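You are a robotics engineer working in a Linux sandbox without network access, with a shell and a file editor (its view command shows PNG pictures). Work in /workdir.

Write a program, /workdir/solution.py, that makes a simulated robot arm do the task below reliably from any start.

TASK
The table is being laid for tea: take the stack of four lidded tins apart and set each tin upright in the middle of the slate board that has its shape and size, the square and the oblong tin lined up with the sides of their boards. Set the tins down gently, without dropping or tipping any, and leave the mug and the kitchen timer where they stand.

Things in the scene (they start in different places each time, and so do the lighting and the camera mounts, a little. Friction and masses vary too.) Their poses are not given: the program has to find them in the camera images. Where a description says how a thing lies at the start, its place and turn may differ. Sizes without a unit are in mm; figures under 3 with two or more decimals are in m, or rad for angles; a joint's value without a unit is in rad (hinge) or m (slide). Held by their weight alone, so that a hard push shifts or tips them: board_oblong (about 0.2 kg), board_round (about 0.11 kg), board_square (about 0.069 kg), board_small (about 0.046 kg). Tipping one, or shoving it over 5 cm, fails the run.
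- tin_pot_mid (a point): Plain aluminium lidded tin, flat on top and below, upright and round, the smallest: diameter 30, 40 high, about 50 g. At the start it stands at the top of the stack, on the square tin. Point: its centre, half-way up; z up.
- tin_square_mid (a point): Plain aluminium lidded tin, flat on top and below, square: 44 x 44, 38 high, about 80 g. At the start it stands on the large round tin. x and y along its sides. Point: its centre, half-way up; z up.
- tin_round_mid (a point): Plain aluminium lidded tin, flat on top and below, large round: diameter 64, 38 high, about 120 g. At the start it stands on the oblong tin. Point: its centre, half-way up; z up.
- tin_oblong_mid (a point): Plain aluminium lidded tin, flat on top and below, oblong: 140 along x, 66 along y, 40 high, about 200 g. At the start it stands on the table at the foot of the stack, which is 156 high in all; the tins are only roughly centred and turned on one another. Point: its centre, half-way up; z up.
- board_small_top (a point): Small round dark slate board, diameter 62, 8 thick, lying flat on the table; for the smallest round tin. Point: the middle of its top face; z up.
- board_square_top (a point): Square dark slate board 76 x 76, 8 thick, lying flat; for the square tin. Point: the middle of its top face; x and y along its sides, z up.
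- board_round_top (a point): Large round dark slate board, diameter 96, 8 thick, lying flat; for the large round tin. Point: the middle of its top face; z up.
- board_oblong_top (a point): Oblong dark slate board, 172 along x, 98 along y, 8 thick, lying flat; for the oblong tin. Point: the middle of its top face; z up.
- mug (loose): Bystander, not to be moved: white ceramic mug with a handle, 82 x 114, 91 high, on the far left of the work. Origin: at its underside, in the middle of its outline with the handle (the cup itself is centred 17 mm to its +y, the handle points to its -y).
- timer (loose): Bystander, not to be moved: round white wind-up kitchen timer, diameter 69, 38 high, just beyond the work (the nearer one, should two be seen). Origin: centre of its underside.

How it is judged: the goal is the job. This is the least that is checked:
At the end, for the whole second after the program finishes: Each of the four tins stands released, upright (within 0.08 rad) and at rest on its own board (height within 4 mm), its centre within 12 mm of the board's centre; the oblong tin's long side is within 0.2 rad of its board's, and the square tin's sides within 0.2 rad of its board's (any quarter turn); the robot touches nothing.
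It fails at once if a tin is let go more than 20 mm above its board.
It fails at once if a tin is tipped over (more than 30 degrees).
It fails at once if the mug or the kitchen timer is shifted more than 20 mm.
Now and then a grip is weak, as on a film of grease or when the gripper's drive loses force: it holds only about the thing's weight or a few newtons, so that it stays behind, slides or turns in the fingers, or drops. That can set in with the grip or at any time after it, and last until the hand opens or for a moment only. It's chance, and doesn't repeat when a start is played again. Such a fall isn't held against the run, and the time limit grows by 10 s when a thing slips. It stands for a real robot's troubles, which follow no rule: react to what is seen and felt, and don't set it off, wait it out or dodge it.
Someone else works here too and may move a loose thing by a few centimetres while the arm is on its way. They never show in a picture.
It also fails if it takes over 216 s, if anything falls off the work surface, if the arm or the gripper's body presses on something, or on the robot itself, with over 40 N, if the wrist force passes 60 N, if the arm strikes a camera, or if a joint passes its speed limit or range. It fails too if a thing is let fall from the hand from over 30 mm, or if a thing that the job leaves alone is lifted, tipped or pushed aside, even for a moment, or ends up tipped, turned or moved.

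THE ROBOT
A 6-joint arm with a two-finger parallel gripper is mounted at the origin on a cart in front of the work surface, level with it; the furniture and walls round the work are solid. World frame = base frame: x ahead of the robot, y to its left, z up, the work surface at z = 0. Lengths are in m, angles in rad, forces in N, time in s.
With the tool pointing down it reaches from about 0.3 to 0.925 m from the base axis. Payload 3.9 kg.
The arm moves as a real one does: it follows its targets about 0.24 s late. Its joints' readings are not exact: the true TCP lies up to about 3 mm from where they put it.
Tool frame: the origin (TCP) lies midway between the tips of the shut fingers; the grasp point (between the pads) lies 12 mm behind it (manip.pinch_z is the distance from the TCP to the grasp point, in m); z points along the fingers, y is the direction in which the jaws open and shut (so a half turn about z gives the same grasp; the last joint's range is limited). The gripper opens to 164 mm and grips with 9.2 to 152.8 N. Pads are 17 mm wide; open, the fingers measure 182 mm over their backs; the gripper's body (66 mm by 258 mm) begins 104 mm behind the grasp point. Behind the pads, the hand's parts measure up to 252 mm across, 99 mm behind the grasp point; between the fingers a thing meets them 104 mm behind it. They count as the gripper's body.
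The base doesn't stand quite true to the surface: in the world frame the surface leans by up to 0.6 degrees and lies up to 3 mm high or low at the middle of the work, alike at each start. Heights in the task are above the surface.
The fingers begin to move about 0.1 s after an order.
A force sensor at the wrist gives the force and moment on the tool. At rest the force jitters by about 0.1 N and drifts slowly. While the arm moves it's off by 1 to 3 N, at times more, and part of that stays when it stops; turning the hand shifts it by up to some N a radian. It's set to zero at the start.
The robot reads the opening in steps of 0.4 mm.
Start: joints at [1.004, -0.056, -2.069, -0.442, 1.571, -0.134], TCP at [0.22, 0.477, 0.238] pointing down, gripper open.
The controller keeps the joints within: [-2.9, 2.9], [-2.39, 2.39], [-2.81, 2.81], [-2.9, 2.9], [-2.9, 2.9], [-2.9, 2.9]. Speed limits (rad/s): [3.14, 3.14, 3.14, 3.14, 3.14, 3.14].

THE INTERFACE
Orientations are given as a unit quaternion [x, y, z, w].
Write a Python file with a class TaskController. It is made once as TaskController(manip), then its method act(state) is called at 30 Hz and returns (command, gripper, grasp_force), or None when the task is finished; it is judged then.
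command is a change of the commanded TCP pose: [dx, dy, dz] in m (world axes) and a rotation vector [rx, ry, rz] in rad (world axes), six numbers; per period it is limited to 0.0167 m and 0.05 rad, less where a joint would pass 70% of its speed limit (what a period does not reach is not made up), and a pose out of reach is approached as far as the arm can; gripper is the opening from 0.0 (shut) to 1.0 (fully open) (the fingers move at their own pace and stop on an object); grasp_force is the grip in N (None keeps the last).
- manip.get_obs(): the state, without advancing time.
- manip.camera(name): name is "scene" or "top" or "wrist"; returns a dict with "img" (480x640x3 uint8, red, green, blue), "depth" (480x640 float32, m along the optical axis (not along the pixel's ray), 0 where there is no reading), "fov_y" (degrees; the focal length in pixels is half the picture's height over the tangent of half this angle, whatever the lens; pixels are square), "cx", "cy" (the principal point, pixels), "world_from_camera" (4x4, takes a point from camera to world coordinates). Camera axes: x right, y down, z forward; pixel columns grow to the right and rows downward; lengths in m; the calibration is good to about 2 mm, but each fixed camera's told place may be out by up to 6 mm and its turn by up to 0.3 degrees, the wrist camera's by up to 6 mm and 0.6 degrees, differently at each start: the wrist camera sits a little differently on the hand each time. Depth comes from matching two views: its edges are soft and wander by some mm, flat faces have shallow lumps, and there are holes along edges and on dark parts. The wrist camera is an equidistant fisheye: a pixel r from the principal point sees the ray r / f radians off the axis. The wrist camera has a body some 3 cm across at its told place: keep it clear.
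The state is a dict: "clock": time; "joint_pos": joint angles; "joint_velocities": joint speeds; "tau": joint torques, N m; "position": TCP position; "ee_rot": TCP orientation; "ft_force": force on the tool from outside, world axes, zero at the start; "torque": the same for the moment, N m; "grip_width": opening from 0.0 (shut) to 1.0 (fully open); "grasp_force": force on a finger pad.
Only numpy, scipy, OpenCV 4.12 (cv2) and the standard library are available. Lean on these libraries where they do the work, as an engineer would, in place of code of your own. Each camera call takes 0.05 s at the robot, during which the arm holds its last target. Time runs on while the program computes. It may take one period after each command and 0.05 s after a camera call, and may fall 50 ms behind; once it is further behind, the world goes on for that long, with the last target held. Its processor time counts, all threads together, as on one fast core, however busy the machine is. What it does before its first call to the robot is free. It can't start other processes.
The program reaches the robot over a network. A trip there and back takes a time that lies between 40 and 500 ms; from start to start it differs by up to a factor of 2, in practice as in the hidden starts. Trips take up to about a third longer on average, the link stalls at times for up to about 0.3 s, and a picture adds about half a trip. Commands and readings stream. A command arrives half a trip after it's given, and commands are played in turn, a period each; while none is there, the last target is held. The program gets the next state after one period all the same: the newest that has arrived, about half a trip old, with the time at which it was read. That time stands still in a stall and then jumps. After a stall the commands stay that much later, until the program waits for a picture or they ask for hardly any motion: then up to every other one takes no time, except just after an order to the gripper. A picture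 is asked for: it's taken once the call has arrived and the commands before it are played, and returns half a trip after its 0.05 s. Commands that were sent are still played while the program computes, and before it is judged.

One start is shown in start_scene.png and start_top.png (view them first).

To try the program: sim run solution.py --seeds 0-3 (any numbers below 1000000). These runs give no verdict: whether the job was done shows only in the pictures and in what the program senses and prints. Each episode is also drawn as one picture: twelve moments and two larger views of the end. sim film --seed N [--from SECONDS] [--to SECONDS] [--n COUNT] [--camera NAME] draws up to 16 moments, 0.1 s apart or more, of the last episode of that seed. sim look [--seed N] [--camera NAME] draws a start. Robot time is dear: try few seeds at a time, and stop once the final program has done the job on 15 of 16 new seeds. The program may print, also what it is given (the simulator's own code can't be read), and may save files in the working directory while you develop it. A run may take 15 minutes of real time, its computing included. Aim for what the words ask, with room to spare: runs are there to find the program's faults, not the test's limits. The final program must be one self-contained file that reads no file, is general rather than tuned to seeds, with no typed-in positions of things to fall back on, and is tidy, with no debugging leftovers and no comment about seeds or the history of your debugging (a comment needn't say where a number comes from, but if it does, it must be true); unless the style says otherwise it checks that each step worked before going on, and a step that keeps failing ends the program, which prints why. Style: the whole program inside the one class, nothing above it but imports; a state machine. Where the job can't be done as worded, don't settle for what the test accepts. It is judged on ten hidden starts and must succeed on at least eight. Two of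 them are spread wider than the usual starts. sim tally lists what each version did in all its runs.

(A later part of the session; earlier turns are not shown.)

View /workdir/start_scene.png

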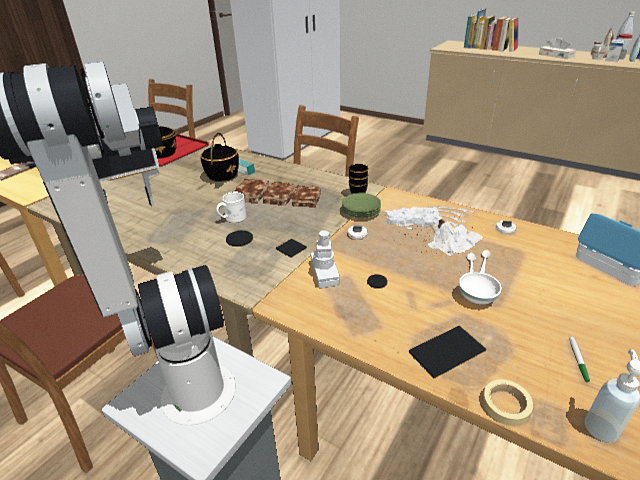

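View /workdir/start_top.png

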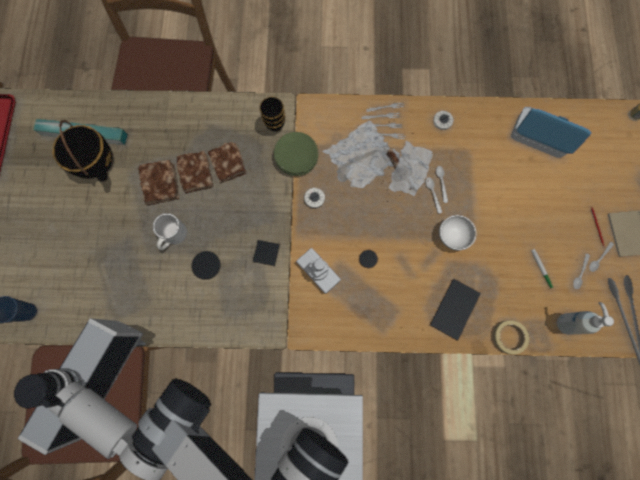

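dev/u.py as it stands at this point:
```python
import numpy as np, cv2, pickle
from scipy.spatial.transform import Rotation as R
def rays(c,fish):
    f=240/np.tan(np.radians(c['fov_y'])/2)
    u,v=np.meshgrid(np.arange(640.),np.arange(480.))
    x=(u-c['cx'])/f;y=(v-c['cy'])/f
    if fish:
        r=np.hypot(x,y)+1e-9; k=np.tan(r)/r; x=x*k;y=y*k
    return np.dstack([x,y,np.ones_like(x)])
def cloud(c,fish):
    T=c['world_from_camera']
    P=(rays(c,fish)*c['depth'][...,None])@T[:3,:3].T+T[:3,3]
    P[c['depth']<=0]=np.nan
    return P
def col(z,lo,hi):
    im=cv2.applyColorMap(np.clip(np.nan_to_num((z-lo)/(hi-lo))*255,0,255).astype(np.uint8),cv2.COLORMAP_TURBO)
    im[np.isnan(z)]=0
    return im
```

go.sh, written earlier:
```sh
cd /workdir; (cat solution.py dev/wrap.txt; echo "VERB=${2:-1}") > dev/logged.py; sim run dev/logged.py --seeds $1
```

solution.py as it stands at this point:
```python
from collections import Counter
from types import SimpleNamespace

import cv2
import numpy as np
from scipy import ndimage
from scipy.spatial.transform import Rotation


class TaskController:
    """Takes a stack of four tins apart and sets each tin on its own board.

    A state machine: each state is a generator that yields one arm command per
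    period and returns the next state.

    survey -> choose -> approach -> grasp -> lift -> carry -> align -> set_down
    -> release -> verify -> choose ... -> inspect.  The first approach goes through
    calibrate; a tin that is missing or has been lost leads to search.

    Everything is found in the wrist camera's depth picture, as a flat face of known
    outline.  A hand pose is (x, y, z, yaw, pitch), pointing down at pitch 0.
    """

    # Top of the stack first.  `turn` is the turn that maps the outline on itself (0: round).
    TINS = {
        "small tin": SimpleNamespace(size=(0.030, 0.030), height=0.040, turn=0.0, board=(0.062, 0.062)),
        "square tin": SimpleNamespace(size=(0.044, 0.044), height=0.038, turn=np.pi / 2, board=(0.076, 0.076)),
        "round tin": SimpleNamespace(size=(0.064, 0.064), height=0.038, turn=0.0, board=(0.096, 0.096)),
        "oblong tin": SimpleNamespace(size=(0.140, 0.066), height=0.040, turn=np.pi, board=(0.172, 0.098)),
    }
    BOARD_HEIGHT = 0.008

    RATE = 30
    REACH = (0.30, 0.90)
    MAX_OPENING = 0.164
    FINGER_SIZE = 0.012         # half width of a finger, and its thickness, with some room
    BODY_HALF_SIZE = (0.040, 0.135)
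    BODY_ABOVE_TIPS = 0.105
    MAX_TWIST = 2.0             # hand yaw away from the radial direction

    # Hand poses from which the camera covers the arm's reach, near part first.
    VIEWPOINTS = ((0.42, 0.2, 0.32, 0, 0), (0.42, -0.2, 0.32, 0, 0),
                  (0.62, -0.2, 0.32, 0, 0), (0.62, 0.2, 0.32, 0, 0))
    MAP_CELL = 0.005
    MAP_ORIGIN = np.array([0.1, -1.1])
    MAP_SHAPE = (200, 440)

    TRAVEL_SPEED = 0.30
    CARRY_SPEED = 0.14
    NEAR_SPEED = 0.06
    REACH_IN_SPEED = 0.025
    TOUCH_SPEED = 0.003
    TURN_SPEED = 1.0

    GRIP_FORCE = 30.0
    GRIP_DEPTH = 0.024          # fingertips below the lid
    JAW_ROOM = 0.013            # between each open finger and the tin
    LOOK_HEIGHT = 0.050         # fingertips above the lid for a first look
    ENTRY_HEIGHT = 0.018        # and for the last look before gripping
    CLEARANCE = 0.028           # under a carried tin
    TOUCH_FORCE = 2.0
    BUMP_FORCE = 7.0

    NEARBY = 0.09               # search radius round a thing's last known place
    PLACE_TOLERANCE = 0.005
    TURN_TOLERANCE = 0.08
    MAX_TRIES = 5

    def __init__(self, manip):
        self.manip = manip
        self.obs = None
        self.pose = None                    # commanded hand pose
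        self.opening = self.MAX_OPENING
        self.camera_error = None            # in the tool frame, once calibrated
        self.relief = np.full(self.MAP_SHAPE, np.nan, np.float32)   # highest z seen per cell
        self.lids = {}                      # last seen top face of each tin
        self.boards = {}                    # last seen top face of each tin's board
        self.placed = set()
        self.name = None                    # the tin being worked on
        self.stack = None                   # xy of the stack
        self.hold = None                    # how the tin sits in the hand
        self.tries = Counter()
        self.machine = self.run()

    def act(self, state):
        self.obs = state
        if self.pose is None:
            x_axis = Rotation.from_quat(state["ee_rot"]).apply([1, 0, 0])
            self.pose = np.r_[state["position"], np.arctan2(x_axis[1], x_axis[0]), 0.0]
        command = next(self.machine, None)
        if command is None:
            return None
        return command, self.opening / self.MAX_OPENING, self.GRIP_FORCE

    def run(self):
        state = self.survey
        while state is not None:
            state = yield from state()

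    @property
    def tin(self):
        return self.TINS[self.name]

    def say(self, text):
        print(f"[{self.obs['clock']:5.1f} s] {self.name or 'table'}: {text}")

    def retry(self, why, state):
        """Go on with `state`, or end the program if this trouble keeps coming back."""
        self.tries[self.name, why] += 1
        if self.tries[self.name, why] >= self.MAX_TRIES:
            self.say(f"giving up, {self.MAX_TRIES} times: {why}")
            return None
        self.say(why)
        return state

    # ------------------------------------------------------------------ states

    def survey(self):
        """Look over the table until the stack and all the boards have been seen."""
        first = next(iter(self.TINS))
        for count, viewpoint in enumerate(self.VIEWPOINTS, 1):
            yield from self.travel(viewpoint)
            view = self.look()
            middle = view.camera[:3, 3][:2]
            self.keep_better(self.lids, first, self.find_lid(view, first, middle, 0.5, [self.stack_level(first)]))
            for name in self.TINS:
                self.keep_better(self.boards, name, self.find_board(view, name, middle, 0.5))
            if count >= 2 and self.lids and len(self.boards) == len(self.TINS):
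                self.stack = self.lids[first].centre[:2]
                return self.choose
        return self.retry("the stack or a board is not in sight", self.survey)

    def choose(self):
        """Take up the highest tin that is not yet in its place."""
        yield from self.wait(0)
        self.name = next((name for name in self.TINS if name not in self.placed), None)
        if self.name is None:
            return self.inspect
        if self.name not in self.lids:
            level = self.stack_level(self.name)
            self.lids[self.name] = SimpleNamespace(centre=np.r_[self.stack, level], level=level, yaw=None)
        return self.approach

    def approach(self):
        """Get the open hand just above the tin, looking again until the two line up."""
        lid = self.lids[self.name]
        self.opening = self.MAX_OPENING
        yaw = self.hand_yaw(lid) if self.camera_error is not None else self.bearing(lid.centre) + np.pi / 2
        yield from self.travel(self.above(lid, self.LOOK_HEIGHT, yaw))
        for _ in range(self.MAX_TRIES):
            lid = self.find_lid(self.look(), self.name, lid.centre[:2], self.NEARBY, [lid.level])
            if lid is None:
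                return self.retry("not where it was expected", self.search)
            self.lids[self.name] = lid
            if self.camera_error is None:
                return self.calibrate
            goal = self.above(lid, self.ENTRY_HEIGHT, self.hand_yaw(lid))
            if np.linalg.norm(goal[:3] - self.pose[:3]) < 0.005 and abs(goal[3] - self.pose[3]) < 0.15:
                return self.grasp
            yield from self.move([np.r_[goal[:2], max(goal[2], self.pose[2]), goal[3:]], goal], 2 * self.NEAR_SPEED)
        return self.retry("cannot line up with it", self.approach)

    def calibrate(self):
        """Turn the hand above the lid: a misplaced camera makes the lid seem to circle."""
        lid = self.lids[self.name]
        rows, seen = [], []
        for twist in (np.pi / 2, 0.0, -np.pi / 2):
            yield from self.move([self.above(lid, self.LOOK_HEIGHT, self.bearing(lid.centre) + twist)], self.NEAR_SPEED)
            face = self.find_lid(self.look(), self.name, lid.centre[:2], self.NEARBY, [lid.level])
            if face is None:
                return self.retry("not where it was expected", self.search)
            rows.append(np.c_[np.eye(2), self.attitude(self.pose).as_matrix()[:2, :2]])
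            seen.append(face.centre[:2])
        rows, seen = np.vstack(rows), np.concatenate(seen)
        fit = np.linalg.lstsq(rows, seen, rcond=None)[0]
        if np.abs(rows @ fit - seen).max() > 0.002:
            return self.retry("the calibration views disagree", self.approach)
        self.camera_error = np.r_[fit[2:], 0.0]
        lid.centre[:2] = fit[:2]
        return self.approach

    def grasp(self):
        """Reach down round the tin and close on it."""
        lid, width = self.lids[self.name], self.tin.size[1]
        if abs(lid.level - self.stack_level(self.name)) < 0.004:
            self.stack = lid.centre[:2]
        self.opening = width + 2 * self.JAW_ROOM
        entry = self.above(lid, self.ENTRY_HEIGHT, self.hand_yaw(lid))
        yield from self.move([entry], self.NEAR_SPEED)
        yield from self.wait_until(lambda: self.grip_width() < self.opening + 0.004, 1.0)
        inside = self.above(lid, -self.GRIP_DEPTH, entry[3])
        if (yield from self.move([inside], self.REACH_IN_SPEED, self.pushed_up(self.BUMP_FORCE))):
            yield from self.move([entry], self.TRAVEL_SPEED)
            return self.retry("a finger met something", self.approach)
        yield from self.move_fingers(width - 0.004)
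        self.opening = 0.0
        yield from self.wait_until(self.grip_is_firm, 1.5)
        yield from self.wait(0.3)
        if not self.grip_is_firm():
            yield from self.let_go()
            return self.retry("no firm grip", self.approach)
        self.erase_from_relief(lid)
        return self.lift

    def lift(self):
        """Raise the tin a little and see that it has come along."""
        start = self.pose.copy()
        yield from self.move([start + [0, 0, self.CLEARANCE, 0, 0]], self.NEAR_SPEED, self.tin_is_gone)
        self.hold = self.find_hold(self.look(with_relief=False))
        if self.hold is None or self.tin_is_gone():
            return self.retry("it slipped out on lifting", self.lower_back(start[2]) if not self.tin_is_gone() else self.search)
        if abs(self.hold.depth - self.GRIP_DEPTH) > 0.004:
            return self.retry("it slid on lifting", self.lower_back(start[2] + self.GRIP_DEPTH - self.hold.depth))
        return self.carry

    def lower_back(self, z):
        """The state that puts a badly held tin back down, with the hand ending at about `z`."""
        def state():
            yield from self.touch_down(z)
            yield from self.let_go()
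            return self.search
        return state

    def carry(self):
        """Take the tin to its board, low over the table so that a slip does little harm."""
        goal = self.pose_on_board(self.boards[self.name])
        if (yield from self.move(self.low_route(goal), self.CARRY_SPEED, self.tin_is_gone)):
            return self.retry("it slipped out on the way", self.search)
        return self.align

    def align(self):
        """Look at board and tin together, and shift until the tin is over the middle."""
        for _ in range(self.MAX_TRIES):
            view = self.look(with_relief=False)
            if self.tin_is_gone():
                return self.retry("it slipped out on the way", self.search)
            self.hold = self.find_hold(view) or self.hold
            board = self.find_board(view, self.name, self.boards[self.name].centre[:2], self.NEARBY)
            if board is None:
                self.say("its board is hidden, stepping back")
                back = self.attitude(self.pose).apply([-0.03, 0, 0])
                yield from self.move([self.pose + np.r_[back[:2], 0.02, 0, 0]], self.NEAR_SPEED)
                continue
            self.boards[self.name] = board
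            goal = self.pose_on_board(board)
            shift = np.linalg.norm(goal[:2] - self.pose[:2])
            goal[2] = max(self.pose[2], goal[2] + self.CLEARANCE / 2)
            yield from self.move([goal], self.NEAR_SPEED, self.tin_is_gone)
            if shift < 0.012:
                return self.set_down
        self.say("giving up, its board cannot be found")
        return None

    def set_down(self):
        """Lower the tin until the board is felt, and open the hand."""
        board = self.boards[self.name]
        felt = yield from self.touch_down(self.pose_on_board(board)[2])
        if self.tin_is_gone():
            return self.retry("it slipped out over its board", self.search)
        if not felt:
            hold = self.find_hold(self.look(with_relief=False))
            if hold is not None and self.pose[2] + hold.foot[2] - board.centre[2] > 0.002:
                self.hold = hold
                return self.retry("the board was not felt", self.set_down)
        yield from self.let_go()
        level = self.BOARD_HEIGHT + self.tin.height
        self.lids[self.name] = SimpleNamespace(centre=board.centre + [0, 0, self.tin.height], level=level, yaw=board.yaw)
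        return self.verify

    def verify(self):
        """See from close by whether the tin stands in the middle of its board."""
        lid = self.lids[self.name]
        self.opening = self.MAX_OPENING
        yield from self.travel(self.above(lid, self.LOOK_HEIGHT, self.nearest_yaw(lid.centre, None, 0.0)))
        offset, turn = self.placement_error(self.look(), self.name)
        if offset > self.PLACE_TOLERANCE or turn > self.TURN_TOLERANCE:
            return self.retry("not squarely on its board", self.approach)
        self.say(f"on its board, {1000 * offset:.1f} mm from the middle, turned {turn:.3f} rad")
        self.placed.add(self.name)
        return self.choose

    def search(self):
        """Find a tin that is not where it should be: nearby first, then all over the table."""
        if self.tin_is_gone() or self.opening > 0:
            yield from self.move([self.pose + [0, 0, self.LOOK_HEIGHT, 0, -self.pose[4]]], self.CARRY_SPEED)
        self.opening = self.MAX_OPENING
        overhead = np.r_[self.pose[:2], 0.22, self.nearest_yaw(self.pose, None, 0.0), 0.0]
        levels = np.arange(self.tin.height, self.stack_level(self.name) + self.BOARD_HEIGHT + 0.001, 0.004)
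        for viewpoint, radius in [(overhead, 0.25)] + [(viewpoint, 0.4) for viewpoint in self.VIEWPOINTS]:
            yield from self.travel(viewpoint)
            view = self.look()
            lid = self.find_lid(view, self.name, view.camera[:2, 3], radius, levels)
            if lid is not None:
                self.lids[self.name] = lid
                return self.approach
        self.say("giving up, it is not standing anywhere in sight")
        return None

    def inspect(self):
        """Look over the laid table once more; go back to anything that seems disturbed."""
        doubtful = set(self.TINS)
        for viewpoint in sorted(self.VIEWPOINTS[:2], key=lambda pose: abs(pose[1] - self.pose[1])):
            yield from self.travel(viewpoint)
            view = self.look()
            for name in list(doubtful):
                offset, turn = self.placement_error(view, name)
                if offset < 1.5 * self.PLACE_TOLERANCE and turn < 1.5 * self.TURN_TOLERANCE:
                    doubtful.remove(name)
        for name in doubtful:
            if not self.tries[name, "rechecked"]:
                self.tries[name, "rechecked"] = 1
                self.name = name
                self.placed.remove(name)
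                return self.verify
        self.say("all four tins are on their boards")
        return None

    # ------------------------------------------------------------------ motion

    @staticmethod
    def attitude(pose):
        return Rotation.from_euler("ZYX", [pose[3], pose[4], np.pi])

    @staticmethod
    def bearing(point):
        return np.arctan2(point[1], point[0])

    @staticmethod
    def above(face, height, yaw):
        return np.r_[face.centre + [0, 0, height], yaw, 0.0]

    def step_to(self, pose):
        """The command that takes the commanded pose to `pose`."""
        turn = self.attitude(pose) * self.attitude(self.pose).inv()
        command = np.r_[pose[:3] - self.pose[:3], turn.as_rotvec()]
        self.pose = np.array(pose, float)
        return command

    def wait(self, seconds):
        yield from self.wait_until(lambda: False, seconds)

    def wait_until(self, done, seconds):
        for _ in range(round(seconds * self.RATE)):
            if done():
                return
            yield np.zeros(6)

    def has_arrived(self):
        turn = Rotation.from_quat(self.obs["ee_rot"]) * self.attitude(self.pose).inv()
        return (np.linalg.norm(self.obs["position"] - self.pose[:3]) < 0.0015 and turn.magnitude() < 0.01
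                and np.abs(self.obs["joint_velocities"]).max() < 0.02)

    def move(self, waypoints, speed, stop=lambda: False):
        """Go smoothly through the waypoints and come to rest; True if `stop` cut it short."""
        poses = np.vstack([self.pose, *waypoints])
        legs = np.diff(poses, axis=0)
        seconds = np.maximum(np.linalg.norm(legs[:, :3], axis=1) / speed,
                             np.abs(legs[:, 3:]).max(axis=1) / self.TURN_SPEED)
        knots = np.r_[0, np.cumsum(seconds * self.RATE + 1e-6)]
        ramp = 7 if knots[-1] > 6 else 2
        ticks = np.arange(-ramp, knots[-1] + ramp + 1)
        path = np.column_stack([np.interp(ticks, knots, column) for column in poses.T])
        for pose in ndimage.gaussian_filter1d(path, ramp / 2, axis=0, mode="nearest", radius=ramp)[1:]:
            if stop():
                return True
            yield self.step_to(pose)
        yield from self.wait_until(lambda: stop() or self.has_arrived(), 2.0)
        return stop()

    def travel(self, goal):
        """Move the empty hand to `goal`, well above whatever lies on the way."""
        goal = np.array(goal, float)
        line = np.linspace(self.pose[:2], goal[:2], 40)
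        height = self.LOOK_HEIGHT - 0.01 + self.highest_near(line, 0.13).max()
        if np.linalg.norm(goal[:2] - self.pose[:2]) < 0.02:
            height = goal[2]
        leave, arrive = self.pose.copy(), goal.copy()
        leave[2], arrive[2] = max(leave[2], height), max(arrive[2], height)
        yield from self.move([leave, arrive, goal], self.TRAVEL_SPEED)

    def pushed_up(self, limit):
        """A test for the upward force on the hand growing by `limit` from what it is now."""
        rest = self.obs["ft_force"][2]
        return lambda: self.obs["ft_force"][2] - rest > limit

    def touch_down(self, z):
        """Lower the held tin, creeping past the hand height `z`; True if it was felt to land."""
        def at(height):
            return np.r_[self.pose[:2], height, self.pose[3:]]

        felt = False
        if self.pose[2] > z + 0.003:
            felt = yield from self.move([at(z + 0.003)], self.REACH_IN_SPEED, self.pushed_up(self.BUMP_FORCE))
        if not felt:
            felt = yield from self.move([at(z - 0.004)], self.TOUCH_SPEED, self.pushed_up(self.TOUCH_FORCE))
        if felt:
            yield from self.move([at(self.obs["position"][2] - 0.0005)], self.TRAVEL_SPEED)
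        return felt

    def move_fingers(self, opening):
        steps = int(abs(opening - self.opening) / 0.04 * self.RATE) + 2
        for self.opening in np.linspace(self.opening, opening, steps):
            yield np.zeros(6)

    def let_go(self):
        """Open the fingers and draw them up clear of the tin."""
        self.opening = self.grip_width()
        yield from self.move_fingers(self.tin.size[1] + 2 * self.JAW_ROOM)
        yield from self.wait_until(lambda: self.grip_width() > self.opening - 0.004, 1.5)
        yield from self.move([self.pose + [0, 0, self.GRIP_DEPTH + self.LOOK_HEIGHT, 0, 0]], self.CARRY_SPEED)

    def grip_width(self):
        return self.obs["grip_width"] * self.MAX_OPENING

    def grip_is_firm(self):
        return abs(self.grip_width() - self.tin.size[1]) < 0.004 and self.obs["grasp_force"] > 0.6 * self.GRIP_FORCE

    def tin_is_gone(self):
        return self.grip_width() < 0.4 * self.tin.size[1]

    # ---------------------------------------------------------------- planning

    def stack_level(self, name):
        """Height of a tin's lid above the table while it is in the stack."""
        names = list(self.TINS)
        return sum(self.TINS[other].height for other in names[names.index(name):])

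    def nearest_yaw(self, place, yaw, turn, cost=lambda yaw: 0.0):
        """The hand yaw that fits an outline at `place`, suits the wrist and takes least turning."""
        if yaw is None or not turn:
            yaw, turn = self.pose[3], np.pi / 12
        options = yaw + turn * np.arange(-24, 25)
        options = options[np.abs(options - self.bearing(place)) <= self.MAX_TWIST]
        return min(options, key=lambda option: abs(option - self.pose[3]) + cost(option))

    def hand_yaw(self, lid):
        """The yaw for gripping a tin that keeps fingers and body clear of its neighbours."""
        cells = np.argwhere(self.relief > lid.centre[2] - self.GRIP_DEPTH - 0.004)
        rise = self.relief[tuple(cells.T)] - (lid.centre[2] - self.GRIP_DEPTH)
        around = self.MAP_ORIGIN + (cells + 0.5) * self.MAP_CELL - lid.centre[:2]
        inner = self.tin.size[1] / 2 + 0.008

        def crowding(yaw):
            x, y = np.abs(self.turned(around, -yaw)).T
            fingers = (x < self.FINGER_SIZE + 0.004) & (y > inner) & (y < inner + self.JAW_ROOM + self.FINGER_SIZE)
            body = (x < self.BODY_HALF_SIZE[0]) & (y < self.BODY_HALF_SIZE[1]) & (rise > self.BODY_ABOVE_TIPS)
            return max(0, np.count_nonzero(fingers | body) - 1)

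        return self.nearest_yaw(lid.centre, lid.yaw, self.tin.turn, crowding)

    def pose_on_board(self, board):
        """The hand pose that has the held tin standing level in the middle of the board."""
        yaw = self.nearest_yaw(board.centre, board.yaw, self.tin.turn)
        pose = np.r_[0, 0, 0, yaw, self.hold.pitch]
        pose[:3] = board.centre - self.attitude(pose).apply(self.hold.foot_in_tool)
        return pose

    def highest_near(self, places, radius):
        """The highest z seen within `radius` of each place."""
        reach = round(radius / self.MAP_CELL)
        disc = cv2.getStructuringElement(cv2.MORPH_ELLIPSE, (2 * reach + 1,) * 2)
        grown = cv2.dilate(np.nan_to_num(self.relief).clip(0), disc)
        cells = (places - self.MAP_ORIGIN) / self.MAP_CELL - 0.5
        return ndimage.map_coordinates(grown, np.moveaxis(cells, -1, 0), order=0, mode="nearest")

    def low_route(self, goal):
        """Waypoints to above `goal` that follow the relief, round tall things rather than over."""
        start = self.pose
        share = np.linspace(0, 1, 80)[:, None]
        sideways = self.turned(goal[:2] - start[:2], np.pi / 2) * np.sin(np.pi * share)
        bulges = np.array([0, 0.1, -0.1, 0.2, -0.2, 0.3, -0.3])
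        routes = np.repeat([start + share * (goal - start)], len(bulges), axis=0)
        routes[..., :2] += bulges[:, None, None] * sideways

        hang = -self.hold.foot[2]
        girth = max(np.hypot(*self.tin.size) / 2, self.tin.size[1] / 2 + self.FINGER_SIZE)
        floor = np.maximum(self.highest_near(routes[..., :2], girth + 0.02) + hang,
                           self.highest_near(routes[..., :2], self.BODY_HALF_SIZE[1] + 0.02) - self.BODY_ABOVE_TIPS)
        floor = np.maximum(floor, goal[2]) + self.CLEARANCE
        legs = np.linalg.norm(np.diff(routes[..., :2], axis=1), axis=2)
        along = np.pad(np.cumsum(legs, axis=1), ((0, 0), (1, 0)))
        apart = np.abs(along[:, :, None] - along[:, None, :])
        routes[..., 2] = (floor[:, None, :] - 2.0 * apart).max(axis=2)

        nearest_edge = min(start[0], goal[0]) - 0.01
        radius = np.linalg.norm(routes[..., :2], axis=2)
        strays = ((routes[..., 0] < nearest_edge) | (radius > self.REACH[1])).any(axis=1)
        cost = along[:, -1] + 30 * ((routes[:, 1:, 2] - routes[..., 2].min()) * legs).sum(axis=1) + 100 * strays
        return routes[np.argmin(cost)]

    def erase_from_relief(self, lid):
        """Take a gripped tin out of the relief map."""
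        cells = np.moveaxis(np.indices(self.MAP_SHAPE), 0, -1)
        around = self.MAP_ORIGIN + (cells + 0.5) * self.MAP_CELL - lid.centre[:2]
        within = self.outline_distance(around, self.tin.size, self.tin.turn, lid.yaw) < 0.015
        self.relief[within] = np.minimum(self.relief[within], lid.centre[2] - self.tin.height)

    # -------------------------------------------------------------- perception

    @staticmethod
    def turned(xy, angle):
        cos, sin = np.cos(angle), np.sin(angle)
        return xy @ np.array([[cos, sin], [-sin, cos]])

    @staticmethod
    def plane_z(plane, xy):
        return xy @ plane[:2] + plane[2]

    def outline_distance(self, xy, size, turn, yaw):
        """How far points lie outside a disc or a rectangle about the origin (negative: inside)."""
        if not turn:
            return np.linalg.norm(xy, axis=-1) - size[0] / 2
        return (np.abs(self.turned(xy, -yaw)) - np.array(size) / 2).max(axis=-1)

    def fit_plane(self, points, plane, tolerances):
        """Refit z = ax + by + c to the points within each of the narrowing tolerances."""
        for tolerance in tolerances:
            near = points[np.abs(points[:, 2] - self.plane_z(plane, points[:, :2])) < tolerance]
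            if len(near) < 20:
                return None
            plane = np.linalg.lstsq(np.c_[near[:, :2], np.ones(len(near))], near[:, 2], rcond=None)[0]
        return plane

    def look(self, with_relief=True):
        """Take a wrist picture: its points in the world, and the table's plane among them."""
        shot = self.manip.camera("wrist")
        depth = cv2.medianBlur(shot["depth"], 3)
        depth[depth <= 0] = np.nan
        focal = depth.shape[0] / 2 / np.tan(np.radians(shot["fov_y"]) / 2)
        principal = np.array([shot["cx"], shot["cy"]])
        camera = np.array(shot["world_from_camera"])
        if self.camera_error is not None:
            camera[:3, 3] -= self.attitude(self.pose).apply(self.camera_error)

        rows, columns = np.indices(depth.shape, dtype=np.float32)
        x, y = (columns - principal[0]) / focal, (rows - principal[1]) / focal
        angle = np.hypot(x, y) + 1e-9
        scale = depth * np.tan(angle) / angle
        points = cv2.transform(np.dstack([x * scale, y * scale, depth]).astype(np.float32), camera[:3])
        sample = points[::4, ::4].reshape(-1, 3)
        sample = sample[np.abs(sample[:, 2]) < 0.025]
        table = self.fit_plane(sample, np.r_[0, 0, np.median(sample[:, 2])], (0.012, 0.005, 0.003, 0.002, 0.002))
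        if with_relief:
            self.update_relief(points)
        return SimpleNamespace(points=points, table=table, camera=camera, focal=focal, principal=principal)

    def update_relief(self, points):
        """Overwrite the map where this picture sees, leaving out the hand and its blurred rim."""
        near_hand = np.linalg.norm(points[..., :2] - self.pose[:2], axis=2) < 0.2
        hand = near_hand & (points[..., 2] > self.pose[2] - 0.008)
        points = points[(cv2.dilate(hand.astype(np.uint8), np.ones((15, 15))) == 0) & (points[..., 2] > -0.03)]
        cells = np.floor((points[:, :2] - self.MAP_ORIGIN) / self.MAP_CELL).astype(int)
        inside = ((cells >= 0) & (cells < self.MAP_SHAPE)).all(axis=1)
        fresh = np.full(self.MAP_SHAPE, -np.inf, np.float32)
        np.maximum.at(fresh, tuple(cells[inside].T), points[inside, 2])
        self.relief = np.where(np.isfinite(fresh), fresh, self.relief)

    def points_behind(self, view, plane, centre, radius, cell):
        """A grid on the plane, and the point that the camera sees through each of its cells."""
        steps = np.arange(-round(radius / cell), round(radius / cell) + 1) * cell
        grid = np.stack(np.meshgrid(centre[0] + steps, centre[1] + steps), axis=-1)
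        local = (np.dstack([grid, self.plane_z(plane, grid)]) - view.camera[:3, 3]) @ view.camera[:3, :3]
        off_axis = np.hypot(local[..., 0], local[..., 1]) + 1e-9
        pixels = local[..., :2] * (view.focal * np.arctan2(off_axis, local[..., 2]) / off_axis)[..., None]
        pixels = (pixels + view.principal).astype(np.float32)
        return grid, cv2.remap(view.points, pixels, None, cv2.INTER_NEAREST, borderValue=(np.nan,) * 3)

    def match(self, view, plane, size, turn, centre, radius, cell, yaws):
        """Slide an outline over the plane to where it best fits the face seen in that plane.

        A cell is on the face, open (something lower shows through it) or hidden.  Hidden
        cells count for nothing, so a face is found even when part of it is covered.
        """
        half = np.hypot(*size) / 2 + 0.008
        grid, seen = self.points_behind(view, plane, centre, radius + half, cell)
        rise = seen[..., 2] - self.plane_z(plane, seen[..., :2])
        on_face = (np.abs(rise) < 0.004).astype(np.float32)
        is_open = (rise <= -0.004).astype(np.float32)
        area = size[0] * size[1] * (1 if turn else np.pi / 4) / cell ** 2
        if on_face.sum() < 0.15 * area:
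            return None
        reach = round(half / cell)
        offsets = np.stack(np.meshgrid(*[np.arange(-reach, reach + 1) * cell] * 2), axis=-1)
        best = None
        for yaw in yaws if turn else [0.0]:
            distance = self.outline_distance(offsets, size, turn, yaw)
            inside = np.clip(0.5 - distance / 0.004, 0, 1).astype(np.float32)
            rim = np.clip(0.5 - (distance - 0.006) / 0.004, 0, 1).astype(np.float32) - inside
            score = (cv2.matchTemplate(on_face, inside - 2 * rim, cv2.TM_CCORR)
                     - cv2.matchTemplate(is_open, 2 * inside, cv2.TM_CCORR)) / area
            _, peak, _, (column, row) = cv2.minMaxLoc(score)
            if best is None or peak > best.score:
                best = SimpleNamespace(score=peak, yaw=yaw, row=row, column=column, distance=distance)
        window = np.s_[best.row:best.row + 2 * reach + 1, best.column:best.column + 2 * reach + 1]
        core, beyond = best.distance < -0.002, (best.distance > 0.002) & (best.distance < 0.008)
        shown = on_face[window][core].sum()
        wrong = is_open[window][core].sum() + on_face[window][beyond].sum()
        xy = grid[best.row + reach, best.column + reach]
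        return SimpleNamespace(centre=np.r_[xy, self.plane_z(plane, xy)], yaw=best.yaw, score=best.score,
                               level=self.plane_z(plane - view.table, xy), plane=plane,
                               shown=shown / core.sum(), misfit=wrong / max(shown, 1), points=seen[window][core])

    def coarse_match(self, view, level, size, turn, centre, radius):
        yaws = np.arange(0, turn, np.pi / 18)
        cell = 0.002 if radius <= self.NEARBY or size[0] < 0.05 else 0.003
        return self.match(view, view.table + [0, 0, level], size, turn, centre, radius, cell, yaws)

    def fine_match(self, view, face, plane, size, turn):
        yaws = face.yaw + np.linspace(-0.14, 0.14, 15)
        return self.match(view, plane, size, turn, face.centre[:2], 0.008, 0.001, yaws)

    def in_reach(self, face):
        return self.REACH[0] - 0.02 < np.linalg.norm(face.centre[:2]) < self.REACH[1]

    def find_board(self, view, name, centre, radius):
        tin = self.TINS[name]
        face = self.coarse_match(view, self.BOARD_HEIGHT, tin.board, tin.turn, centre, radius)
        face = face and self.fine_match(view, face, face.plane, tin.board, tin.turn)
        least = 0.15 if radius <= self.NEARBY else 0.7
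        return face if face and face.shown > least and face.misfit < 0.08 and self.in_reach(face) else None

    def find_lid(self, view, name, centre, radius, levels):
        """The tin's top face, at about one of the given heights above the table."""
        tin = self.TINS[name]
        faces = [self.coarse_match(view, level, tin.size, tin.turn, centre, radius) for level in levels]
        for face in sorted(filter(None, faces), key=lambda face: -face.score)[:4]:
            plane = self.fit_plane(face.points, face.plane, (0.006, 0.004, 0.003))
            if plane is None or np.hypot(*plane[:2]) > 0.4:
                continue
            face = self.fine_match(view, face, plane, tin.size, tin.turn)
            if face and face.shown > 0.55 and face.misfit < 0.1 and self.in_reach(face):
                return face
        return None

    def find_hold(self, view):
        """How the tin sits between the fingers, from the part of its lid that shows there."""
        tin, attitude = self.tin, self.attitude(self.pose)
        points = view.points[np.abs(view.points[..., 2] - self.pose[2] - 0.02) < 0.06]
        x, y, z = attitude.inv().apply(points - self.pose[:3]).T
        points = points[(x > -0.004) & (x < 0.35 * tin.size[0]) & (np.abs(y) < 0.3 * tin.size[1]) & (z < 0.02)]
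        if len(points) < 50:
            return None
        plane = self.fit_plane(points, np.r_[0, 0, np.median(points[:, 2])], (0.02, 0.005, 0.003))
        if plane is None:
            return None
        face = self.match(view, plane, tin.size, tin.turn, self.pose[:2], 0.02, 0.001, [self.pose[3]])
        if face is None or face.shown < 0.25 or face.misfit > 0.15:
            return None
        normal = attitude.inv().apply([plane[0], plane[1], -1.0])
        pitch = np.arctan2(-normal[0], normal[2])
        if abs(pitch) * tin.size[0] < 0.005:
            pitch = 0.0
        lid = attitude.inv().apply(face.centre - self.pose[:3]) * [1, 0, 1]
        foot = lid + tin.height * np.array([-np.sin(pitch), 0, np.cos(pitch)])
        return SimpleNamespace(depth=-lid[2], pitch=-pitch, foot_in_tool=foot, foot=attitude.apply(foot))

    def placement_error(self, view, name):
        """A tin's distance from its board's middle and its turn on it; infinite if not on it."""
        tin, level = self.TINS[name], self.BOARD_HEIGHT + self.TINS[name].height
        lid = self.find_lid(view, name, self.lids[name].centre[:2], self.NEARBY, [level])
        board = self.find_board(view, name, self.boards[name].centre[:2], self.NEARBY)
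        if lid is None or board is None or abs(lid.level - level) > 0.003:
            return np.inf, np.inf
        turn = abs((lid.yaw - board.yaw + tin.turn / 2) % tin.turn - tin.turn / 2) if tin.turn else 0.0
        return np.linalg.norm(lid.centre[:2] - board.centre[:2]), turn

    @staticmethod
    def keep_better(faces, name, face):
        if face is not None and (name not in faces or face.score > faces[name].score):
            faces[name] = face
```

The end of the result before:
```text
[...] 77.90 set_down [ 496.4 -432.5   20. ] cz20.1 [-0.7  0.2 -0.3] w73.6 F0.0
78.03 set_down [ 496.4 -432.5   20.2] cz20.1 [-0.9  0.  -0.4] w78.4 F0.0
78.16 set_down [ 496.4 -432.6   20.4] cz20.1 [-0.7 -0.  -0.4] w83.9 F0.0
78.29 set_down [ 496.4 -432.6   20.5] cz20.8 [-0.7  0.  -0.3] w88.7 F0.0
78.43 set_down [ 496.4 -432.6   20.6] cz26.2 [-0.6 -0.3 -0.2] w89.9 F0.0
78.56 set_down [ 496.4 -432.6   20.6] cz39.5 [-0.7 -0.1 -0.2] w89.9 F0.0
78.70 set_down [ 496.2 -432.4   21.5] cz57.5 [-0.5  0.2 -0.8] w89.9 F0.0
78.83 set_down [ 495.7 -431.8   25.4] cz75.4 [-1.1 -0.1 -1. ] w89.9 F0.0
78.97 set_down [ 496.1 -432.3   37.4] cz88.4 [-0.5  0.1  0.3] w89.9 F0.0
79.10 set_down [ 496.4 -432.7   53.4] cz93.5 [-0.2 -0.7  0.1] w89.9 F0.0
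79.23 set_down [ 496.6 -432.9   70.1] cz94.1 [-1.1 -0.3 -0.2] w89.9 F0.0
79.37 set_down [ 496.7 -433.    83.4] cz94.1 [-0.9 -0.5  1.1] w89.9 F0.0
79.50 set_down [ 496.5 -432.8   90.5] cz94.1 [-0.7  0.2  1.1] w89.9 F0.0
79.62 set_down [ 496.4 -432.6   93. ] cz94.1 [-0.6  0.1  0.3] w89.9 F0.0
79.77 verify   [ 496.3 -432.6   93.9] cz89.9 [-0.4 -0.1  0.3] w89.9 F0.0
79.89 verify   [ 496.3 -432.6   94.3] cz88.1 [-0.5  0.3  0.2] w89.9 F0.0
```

```bash
cd /workdir; python3 - <<'E'
s=open('solution.py').read()
def rep(a,b,n=1):
    global s
    assert s.count(a)==n,(a,s.count(a)); s=s.replace(a,b)
def between(a,b,new):
    global s
    i=s.index(a); j=s.index(b,i); s=s[:i]+new+s[j:]
rep('''    survey -> choose -> approach -> grasp -> lift -> carry -> align -> set_down
    -> release -> verify -> choose ... -> inspect.  The first approach goes through
    calibrate; a tin that is missing or has been lost leads to search.
''','''    survey -> choose -> approach -> grasp -> lift -> carry -> align -> set_down
    -> verify -> choose ... -> inspect.  The first approach goes through calibrate;
    a poor grip leads to put_back, and a tin that is missing or lost to search.
''')
rep("MAX_TWIST = 2.0 ","MAX_TWIST = 1.7 ")
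rep("    REACH_IN_SPEED = 0.025\n","    REACH_IN_SPEED = 0.018\n    LOWER_SPEED = 0.013\n")
rep("GRIP_FORCE = 30.0","GRIP_FORCE = 20.0")
rep("NEARBY = 0.09 ","NEARBY = 0.07 ")
rep('''        yield from self.wait(0)
        self.name = next(''','''        yield np.zeros(6)
        self.name = next(''')
rep('''        lid = self.lids[self.name]
        self.opening = self.MAX_OPENING
        yaw =''','''        lid = self.lids[self.name]
        self.opening = self.jaw_opening()
        yaw =''')
rep('''        self.opening = width + 2 * self.JAW_ROOM
        entry''','''        entry''')
rep('''        yield from self.wait_until(lambda: self.grip_width() < self.opening + 0.004, 1.0)
''','')
between("        self.erase_from_relief(lid)\n","    def carry(",'''        self.erase_from_relief(lid)
        self.hold = self.hold_from(np.array([0, 0, -self.GRIP_DEPTH]), 0.0)
        return self.lift

    def lift(self):
        """Raise the tin a little and see that it has come along."""
        yield from self.move([self.pose + [0, 0, self.CLEARANCE, 0, 0]], self.NEAR_SPEED, self.tin_is_gone)
        hold = self.find_hold(self.look(with_relief=False))
        yield np.zeros(6)
        if self.tin_is_gone():
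            return self.retry("it slipped out on lifting", self.search)
        self.hold = hold or self.hold
        if hold is None or abs(hold.depth - self.GRIP_DEPTH) > 0.004 or not self.grip_is_firm():
            return self.retry("poorly held", self.put_back)
        return self.carry

    def put_back(self):
        """Lower a poorly held tin to where it stood, for a fresh grip."""
        resting = yield from self.lower_onto(self.lids[self.name].centre[2] - self.tin.height)
        if self.tin_is_gone():
            return self.search
        if not resting:
            return self.retry("not yet resting", self.put_back)
        yield from self.let_go()
        return self.approach

''')
between("        felt = yield from self.touch_down(self.pose_on_board","        yield from self.let_go()\n        level",'''        resting = yield from self.lower_onto(board.centre[2])
        if self.tin_is_gone():
            return self.retry("it slipped out over its board", self.search)
        if not resting:
            return self.retry("not yet resting", self.set_down)
''')
rep('''        self.opening = self.MAX_OPENING
        yield from self.travel(self.above(lid, self.LOOK_HEIGHT, self.nearest_yaw(lid.centre, None, 0.0)))
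''','''        self.opening = self.jaw_opening()
        yield from self.travel(self.above(lid, self.LOOK_HEIGHT, self.hand_yaw(lid)))
''')
between("        if self.tin_is_gone() or self.opening > 0:","        levels =",'''        place = self.obs["position"][:2]
        yield from self.move([self.pose + [0, 0, self.LOOK_HEIGHT, 0, 0]], self.CARRY_SPEED)
        overhead = np.r_[place, 0.25, self.nearest_yaw(place, None, 0.0), 0.0]
''')
between("    def touch_down(","    def move_fingers(",'''    def lower_onto(self, support_z):
        """Lower the held tin until it is felt to land; True if it is then seen to rest there."""
        def at(height):
            return np.r_[self.pose[:2], height, self.pose[3:]]

        landing = support_z - self.hold.foot[2]
        for height, speed, force in ((landing + 0.003, self.LOWER_SPEED, self.BUMP_FORCE),
                                     (landing - 0.003, self.TOUCH_SPEED, self.TOUCH_FORCE)):
            touched = self.pushed_up(force)
            if height < self.pose[2] and (yield from self.move([at(height)], speed,
                                                               lambda: touched() or self.tin_is_gone())):
                yield from self.move([at(self.obs["position"][2] + 0.0003)], self.TRAVEL_SPEED)
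                break
        self.hold = self.find_hold(self.look(with_relief=False)) or self.hold
        yield np.zeros(6)
        return self.pose[2] + self.hold.foot[2] - support_z < 0.003

''')
rep("self.move_fingers(self.tin.size[1] + 2 * self.JAW_ROOM)","self.move_fingers(self.jaw_opening())")
rep('''    def grip_width(self):''','''    def jaw_opening(self):
        return self.tin.size[1] + 2 * self.JAW_ROOM

    def grip_width(self):''')
rep('''        near_hand = np.linalg.norm(points[..., :2] - self.pose[:2], axis=2) < 0.2
        hand = near_hand & (points[..., 2] > self.pose[2] - 0.008)
''','''        beside = np.abs(self.turned(points[..., :2] - self.pose[:2], -self.pose[3]))
        hand = (beside < np.add(self.BODY_HALF_SIZE, 0.04)).all(axis=2) & (points[..., 2] > self.pose[2] - 0.008)
        hand |= np.linalg.norm(points[..., :2], axis=2) < self.REACH[0] - 0.05
''')
rep("leaving out the hand and its blurred rim","leaving out the robot and its blurred rim")
i=s.index("    def update_relief"); j=s.index("    def points_behind")
s=s[:i]+s[i:j].replace("hand = ","robot = ").replace("hand |=","robot |=").replace("hand.astype","robot.astype")+s[j:]
rep("on_face.sum() < 0.15 * area","on_face.sum() < 0.06 * area")
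rep("least = 0.15 if","least = 0.08 if")
between("        lid = attitude.inv().apply(face.centre","    def placement_error",'''        return self.hold_from(attitude.inv().apply(face.centre - self.pose[:3]) * [1, 0, 1], pitch)

    def hold_from(self, lid, pitch):
        """The hold with the lid's middle at `lid` in the tool frame, turned by `pitch` in the jaws."""
        foot = lid + self.tin.height * np.array([-np.sin(pitch), 0, np.cos(pitch)])
        return SimpleNamespace(depth=-lid[2], pitch=-pitch, foot_in_tool=foot,
                               foot=self.attitude(self.pose).apply(foot))

''')
open('solution.py','w').write(s)
w=open('dev/wrap.txt').read()
i=w.index("    def touch_down"); j=w.index("    def say")
w=w[:i]+'''    def lower_onto(s,z):
        f=yield from super().lower_onto(z)
        s.tr.append('<gap%.1f Fz%.0f>'%((s.pose[2]+s.hold.foot[2]-z)*1e3,s.obs['ft_force'][2])); return f
'''+w[j:]
w=w.replace("        if r is None:","""        if r is None:
            ev=[(round(a['clock'],1),c,n[:3],round(a['grasp_force'],1)) for a,p,c,n,o in s.log if o==0 and c in('lift','carry','align','set_down') and a['grasp_force']<15]
            print('WEAK',len(ev),ev[:3],ev[-1:])
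            m=max(s.log,key=lambda l:np.linalg.norm(l[0]['ft_force'])); print('peak',m[2],m[3],m[0]['ft_force'].round(1))""")
open('dev/wrap.txt','w').write(w)
E
cat > dev/v5.py <<'E'
from u import *
d=pickle.load(open('data/p1_3139.pkl','rb'))
for n in('h2','h3'):
    P=cloud(d[n][0],1);st=d[n][1];L=((P-st['position'])@R.from_quat(st['ee_rot']).as_matrix()).reshape(-1,3)*1e3
    L=L[(abs(L[:,0])<60)&(abs(L[:,1])<150)]
    print(st['grip_width']*82)
    for z in range(0,120,10):
        m=(L[:,2]<-z)&(L[:,2]>-z-10)
        if m.sum()>10: print(z,m.sum(),np.percentile(abs(L[m,1]),[50,90]).round(),np.percentile(L[m,0],90).round())
E
python3 dev/v5.py; bash dev/go.sh 2-5
```

```text
32.82299158844325
0 89 [37. 42.] 7.0
10 178 [36. 42.] 7.0
20 276 [35. 42.] 8.0
30 299 [36. 42.] 8.0
40 355 [36. 42.] 8.0
50 239 [34. 40.] 9.0
60 369 [37. 45.] 12.0
70 345 [38. 46.] 13.0
80 172 [42. 90.] 19.0
90 170 [ 48. 114.] 23.0
100 808 [53. 73.] 27.0
110 1151 [53. 72.] 28.0
0.19892722174814093
0 81 [ 6. 14.] 7.0
10 185 [ 5. 10.] 7.0
20 193 [5. 9.] 8.0
30 194 [5. 9.] 8.0
40 242 [ 6. 10.] 8.0
50 123 [ 4. 11.] 10.0
60 217 [ 6. 12.] 13.0
70 195 [ 7. 38.] 15.0
80 129 [ 15. 112.] 19.0
90 183 [ 37. 116.] 23.0
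100 864 [22. 42.] 27.0
110 1215 [24. 43.] 28.0
seed 2: stopped at 135.78 s: the program stopped with an error, or used up its computing time (135.78 s, 1.73 s of it while the program computed)
  peaks (forces smoothed over 0.04 s; joint_speed as a share of its limit): {'wrist_N': 12.88, 'joint_speed': 0.32}; upsets: ['board_oblong was moved 19 mm at 30.5 s']
  printed:
    Traceback (most recent call last):
      File "/workdir/dev/logged.py", line 715, in act
        pickle.dump((s.shots,s.log),open('/workdir/data/r%s.pkl'%s.id,'wb'))
        ~~~~~~~~~~~^^^^^^^^^^^^^^^^^^^^^^^^^^^^^^^^^^^^^^^^^^^^^^^^^^^^^^^^^
    OSError: [Errno 27] File too large
        surve@0 choos@5 appro@6 calib@9 appro@16 grasp@19 lift@24 <d23.9 x-0.7 p-0.00 w29.4 F20> carry@26 align@31 <d24.0 x-1.4 p-0.00 w29.4 F20> set_d@32 <d23.3 x0.7 p-0.00 w29.4 F20> <gap0.7 Fz3> verif@40
    [ 40.3 s] small tin: on its board, 1.4 mm from the middle, turned 0.000 rad
        choos@40 appro@41 grasp@45 lift@51 <d23.8 x-0.0 p-0.00 w43.8 F20> carry@53 align@59 <d24.0 x-0.9 p-0.00 w43.8 F20> set_d@60 <d23.1 x0.2 p-0.00 w43.8 F20> <gap0.5 Fz1> verif@67
    [ 67.8 s] square tin: on its board, 2.2 mm from the middle, turned 0.040 rad
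        choos@68 appro@68 grasp@73 lift@78 <d23.8 x-0.8 p-0.00 w63.7 F20> carry@80 align@83 <d23.9 x-0.8 p-0.00 w63.7 F20> set_d@84 <d23.2 x-0.2 p-0.00 w63.7 F20> <gap0.2 Fz3> verif@92
    [ 91.9 s] round tin: on its board, 1.0 mm from the middle, turned 0.000 rad
        choos@92 appro@92 grasp@96
    [103.6 s] oblong tin: no firm grip
        appro@104 grasp@105 lift@111 <d23.7 x-0.7 p-0.00 w66.0 F20> carry@113 align@119 <d23.9 x-0.6 p-0.00 w66.0 F20> <d23.8 x-0.6 p-0.00 w66.0 F20> set_d@122 <d23.0 x0.8 p-0.00 w66.0 F20> <gap0.5 Fz2> verif@129
    [129.6 s] oblong tin: on its board, 1.4 mm from the middle, turned 0.000 rad
        choos@130 inspe@130
    [135.3 s] table: all four tins are on their boards
    WEAK 0 [] []
    peak set_down square tin [-1.9  1.1  8.6]
    id 453866 cam [-4.7  2.4  0. ]
seed 3: stopped at 124.89 s: the program stopped with an error, or used up its computing time (124.89 s, 1.55 s of it while the program computed)
  peaks (forces smoothed over 0.04 s; joint_speed as a share of its limit): {'wrist_N': 13.57, 'joint_speed': 0.35}; upsets: ['board_oblong was moved 25 mm at 7.2 s']
  printed:
    Traceback (most recent call last):
      File "/workdir/dev/logged.py", line 715, in act
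        pickle.dump((s.shots,s.log),open('/workdir/data/r%s.pkl'%s.id,'wb'))
        ~~~~~~~~~~~^^^^^^^^^^^^^^^^^^^^^^^^^^^^^^^^^^^^^^^^^^^^^^^^^^^^^^^^^
    OSError: [Errno 27] File too large
        surve@0 choos@5 appro@6 calib@9 appro@16 grasp@19 lift@24 <d23.7 x-0.3 p-0.00 w29.4 F20> carry@26 align@28 <d23.9 x0.3 p-0.00 w29.4 F20> set_d@29 <d23.1 x0.6 p-0.00 w29.4 F20> <gap0.1 Fz2> verif@37
    [ 37.0 s] small tin: on its board, 0.0 mm from the middle, turned 0.000 rad
        choos@37 appro@37 grasp@42 lift@48 <d23.6 x0.9 p-0.00 w43.8 F20> carry@50 align@54 <d23.8 x0.8 p-0.00 w43.8 F20> set_d@55 <d23.1 x0.8 p-0.00 w43.8 F20> <gap0.3 Fz3> verif@63
    [ 63.1 s] square tin: on its board, 1.0 mm from the middle, turned 0.020 rad
        choos@63 appro@64 grasp@68 lift@73 <d23.6 x-0.5 p-0.00 w63.7 F20> carry@75 align@81 <d23.8 x-0.5 p-0.00 w63.7 F20> set_d@82 <d23.1 x-1.1 p-0.00 w63.7 F20> <gap0.4 Fz2> verif@90
    [ 90.7 s] round tin: on its board, 0.0 mm from the middle, turned 0.000 rad
        choos@91 appro@91 grasp@97 lift@102 <d23.6 x1.0 p-0.00 w66.0 F20> carry@104 align@107 <d23.8 x0.0 p-0.00 w66.0 F20> <d23.8 x0.0 p-0.00 w66.0 F20> set_d@110 <d22.9 x1.4 p-0.00 w66.0 F20> <gap0.6 Fz4> verif@118
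    [118.4 s] oblong tin: on its board, 1.0 mm from the middle, turned 0.020 rad
        choos@118 inspe@119
    [124.3 s] table: all four tins are on their boards
    WEAK 0 [] []
    peak set_down round tin [-1.4  1.6  7.6]
    id 508756 cam [-0.  0.  0.]
seed 4: stopped at 128.38 s: the program stopped with an error, or used up its computing time (128.38 s, 1.43 s of it while the program computed)
  peaks (forces smoothed over 0.04 s; joint_speed as a share of its limit): {'wrist_N': 15.72, 'joint_speed': 0.32}
  printed:
    Traceback (most recent call last):
      File "/workdir/dev/logged.py", line 715, in act
        pickle.dump((s.shots,s.log),open('/workdir/data/r%s.pkl'%s.id,'wb'))
        ~~~~~~~~~~~^^^^^^^^^^^^^^^^^^^^^^^^^^^^^^^^^^^^^^^^^^^^^^^^^^^^^^^^^
    OSError: [Errno 27] File too large
        surve@0 choos@6 appro@6 calib@10 appro@17 grasp@20 lift@25 <d23.8 x0.0 p-0.00 w29.4 F20> carry@27 align@34 <d24.0 x-0.6 p-0.00 w29.4 F20> set_d@34 <d23.2 x0.8 p-0.00 w29.4 F20> <gap0.2 Fz3> verif@42
    [ 42.5 s] small tin: on its board, 1.0 mm from the middle, turned 0.000 rad
        choos@42 appro@43 grasp@49 lift@54 <d23.7 x0.0 p-0.00 w43.8 F20> carry@56 align@60 <d23.8 x-0.0 p-0.00 w43.8 F20> set_d@61 <d23.2 x1.0 p-0.00 w43.8 F20> <gap0.8 Fz2> verif@69
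    [ 70.1 s] square tin: on its board, 0.0 mm from the middle, turned 0.020 rad
        choos@70 appro@71 grasp@75 lift@80 <d23.6 x0.0 p-0.00 w63.7 F20> carry@82 align@85 <d23.8 x-1.0 p-0.00 w63.7 F20> set_d@86 <d23.0 x0.0 p-0.00 w63.7 F20> <gap-0.2 Fz3> verif@94
    [ 94.5 s] round tin: on its board, 1.0 mm from the middle, turned 0.000 rad
        choos@95 appro@95 grasp@99 lift@105 <d23.6 x0.0 p-0.00 w66.0 F20> carry@107 align@112 <d23.7 x-0.4 p-0.00 w66.0 F20> set_d@113 <d22.9 x0.9 p-0.00 w66.0 F20> <gap0.4 Fz3> verif@121
    [121.6 s] oblong tin: on its board, 1.0 mm from the middle, turned 0.000 rad
        choos@122 inspe@122
    [127.8 s] table: all four tins are on their boards
    WEAK 0 [] []
    peak set_down square tin [-1.6  1.1  8.7]
    id 673581 cam [0.8 0.6 0. ]
seed 5: stopped at 130.98 s: the program stopped with an error, or used up its computing time (130.98 s, 1.4 s of it while the program computed)
  peaks (forces smoothed over 0.04 s; joint_speed as a share of its limit): {'wrist_N': 16.69, 'joint_speed': 0.43}
  printed:
    Traceback (most recent call last):
      File "/workdir/dev/logged.py", line 715, in act
        pickle.dump((s.shots,s.log),open('/workdir/data/r%s.pkl'%s.id,'wb'))
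        ~~~~~~~~~~~^^^^^^^^^^^^^^^^^^^^^^^^^^^^^^^^^^^^^^^^^^^^^^^^^^^^^^^^^
    OSError: [Errno 27] File too large
        surve@0 choos@6 appro@6 calib@9 appro@16 grasp@20 lift@25 <d23.9 x0.0 p-0.00 w29.4 F20> carry@27 align@33 <d24.0 x0.0 p-0.00 w29.4 F20> set_d@34 <d23.1 x0.5 p-0.00 w29.4 F20> <gap0.9 Fz4> verif@42
    [ 42.7 s] small tin: on its board, 1.4 mm from the middle, turned 0.000 rad
        choos@43 appro@43 grasp@49 lift@54 <d23.9 x0.0 p-0.00 w43.8 F20> carry@56 align@60 <d23.9 x0.0 p-0.00 w43.8 F20> set_d@61 <d23.1 x0.4 p-0.00 w43.8 F20> <gap0.7 Fz4> verif@69
    [ 69.7 s] square tin: on its board, 1.0 mm from the middle, turned 0.020 rad
        choos@70 appro@70 grasp@74 lift@80 <d23.8 x0.0 p-0.00 w63.7 F20> carry@82 align@85 <d23.9 x0.0 p-0.00 w63.7 F20> set_d@86 <d23.2 x1.3 p-0.00 w63.7 F20> <gap1.0 Fz2> verif@94
    [ 95.1 s] round tin: on its board, 1.4 mm from the middle, turned 0.000 rad
        choos@95 appro@96 grasp@101 lift@107 <d23.8 x-0.0 p-0.00 w66.0 F20> carry@109 align@114 <d23.9 x0.0 p-0.00 w66.0 F20> set_d@115 <d23.1 x0.2 p-0.00 w66.0 F20> <gap0.6 Fz1> verif@123
    [124.2 s] oblong tin: on its board, 0.0 mm from the middle, turned 0.000 rad
        choos@124 inspe@125
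    [130.3 s] table: all four tins are on their boards
    WEAK 0 [] []
    peak set_down oblong tin [-1.2 -1.5  8.6]
    id 634853 cam [3.6 2.4 0. ]
seed 2 drawn, picture: /workdir/pics/film_12_2.png
seed 3 drawn, picture: /workdir/pics/film_12_3.png
seed 4 drawn, picture: /workdir/pics/film_12_4.png
seed 5 drawn, picture: /workdir/pics/film_12_5.png
4 run
```

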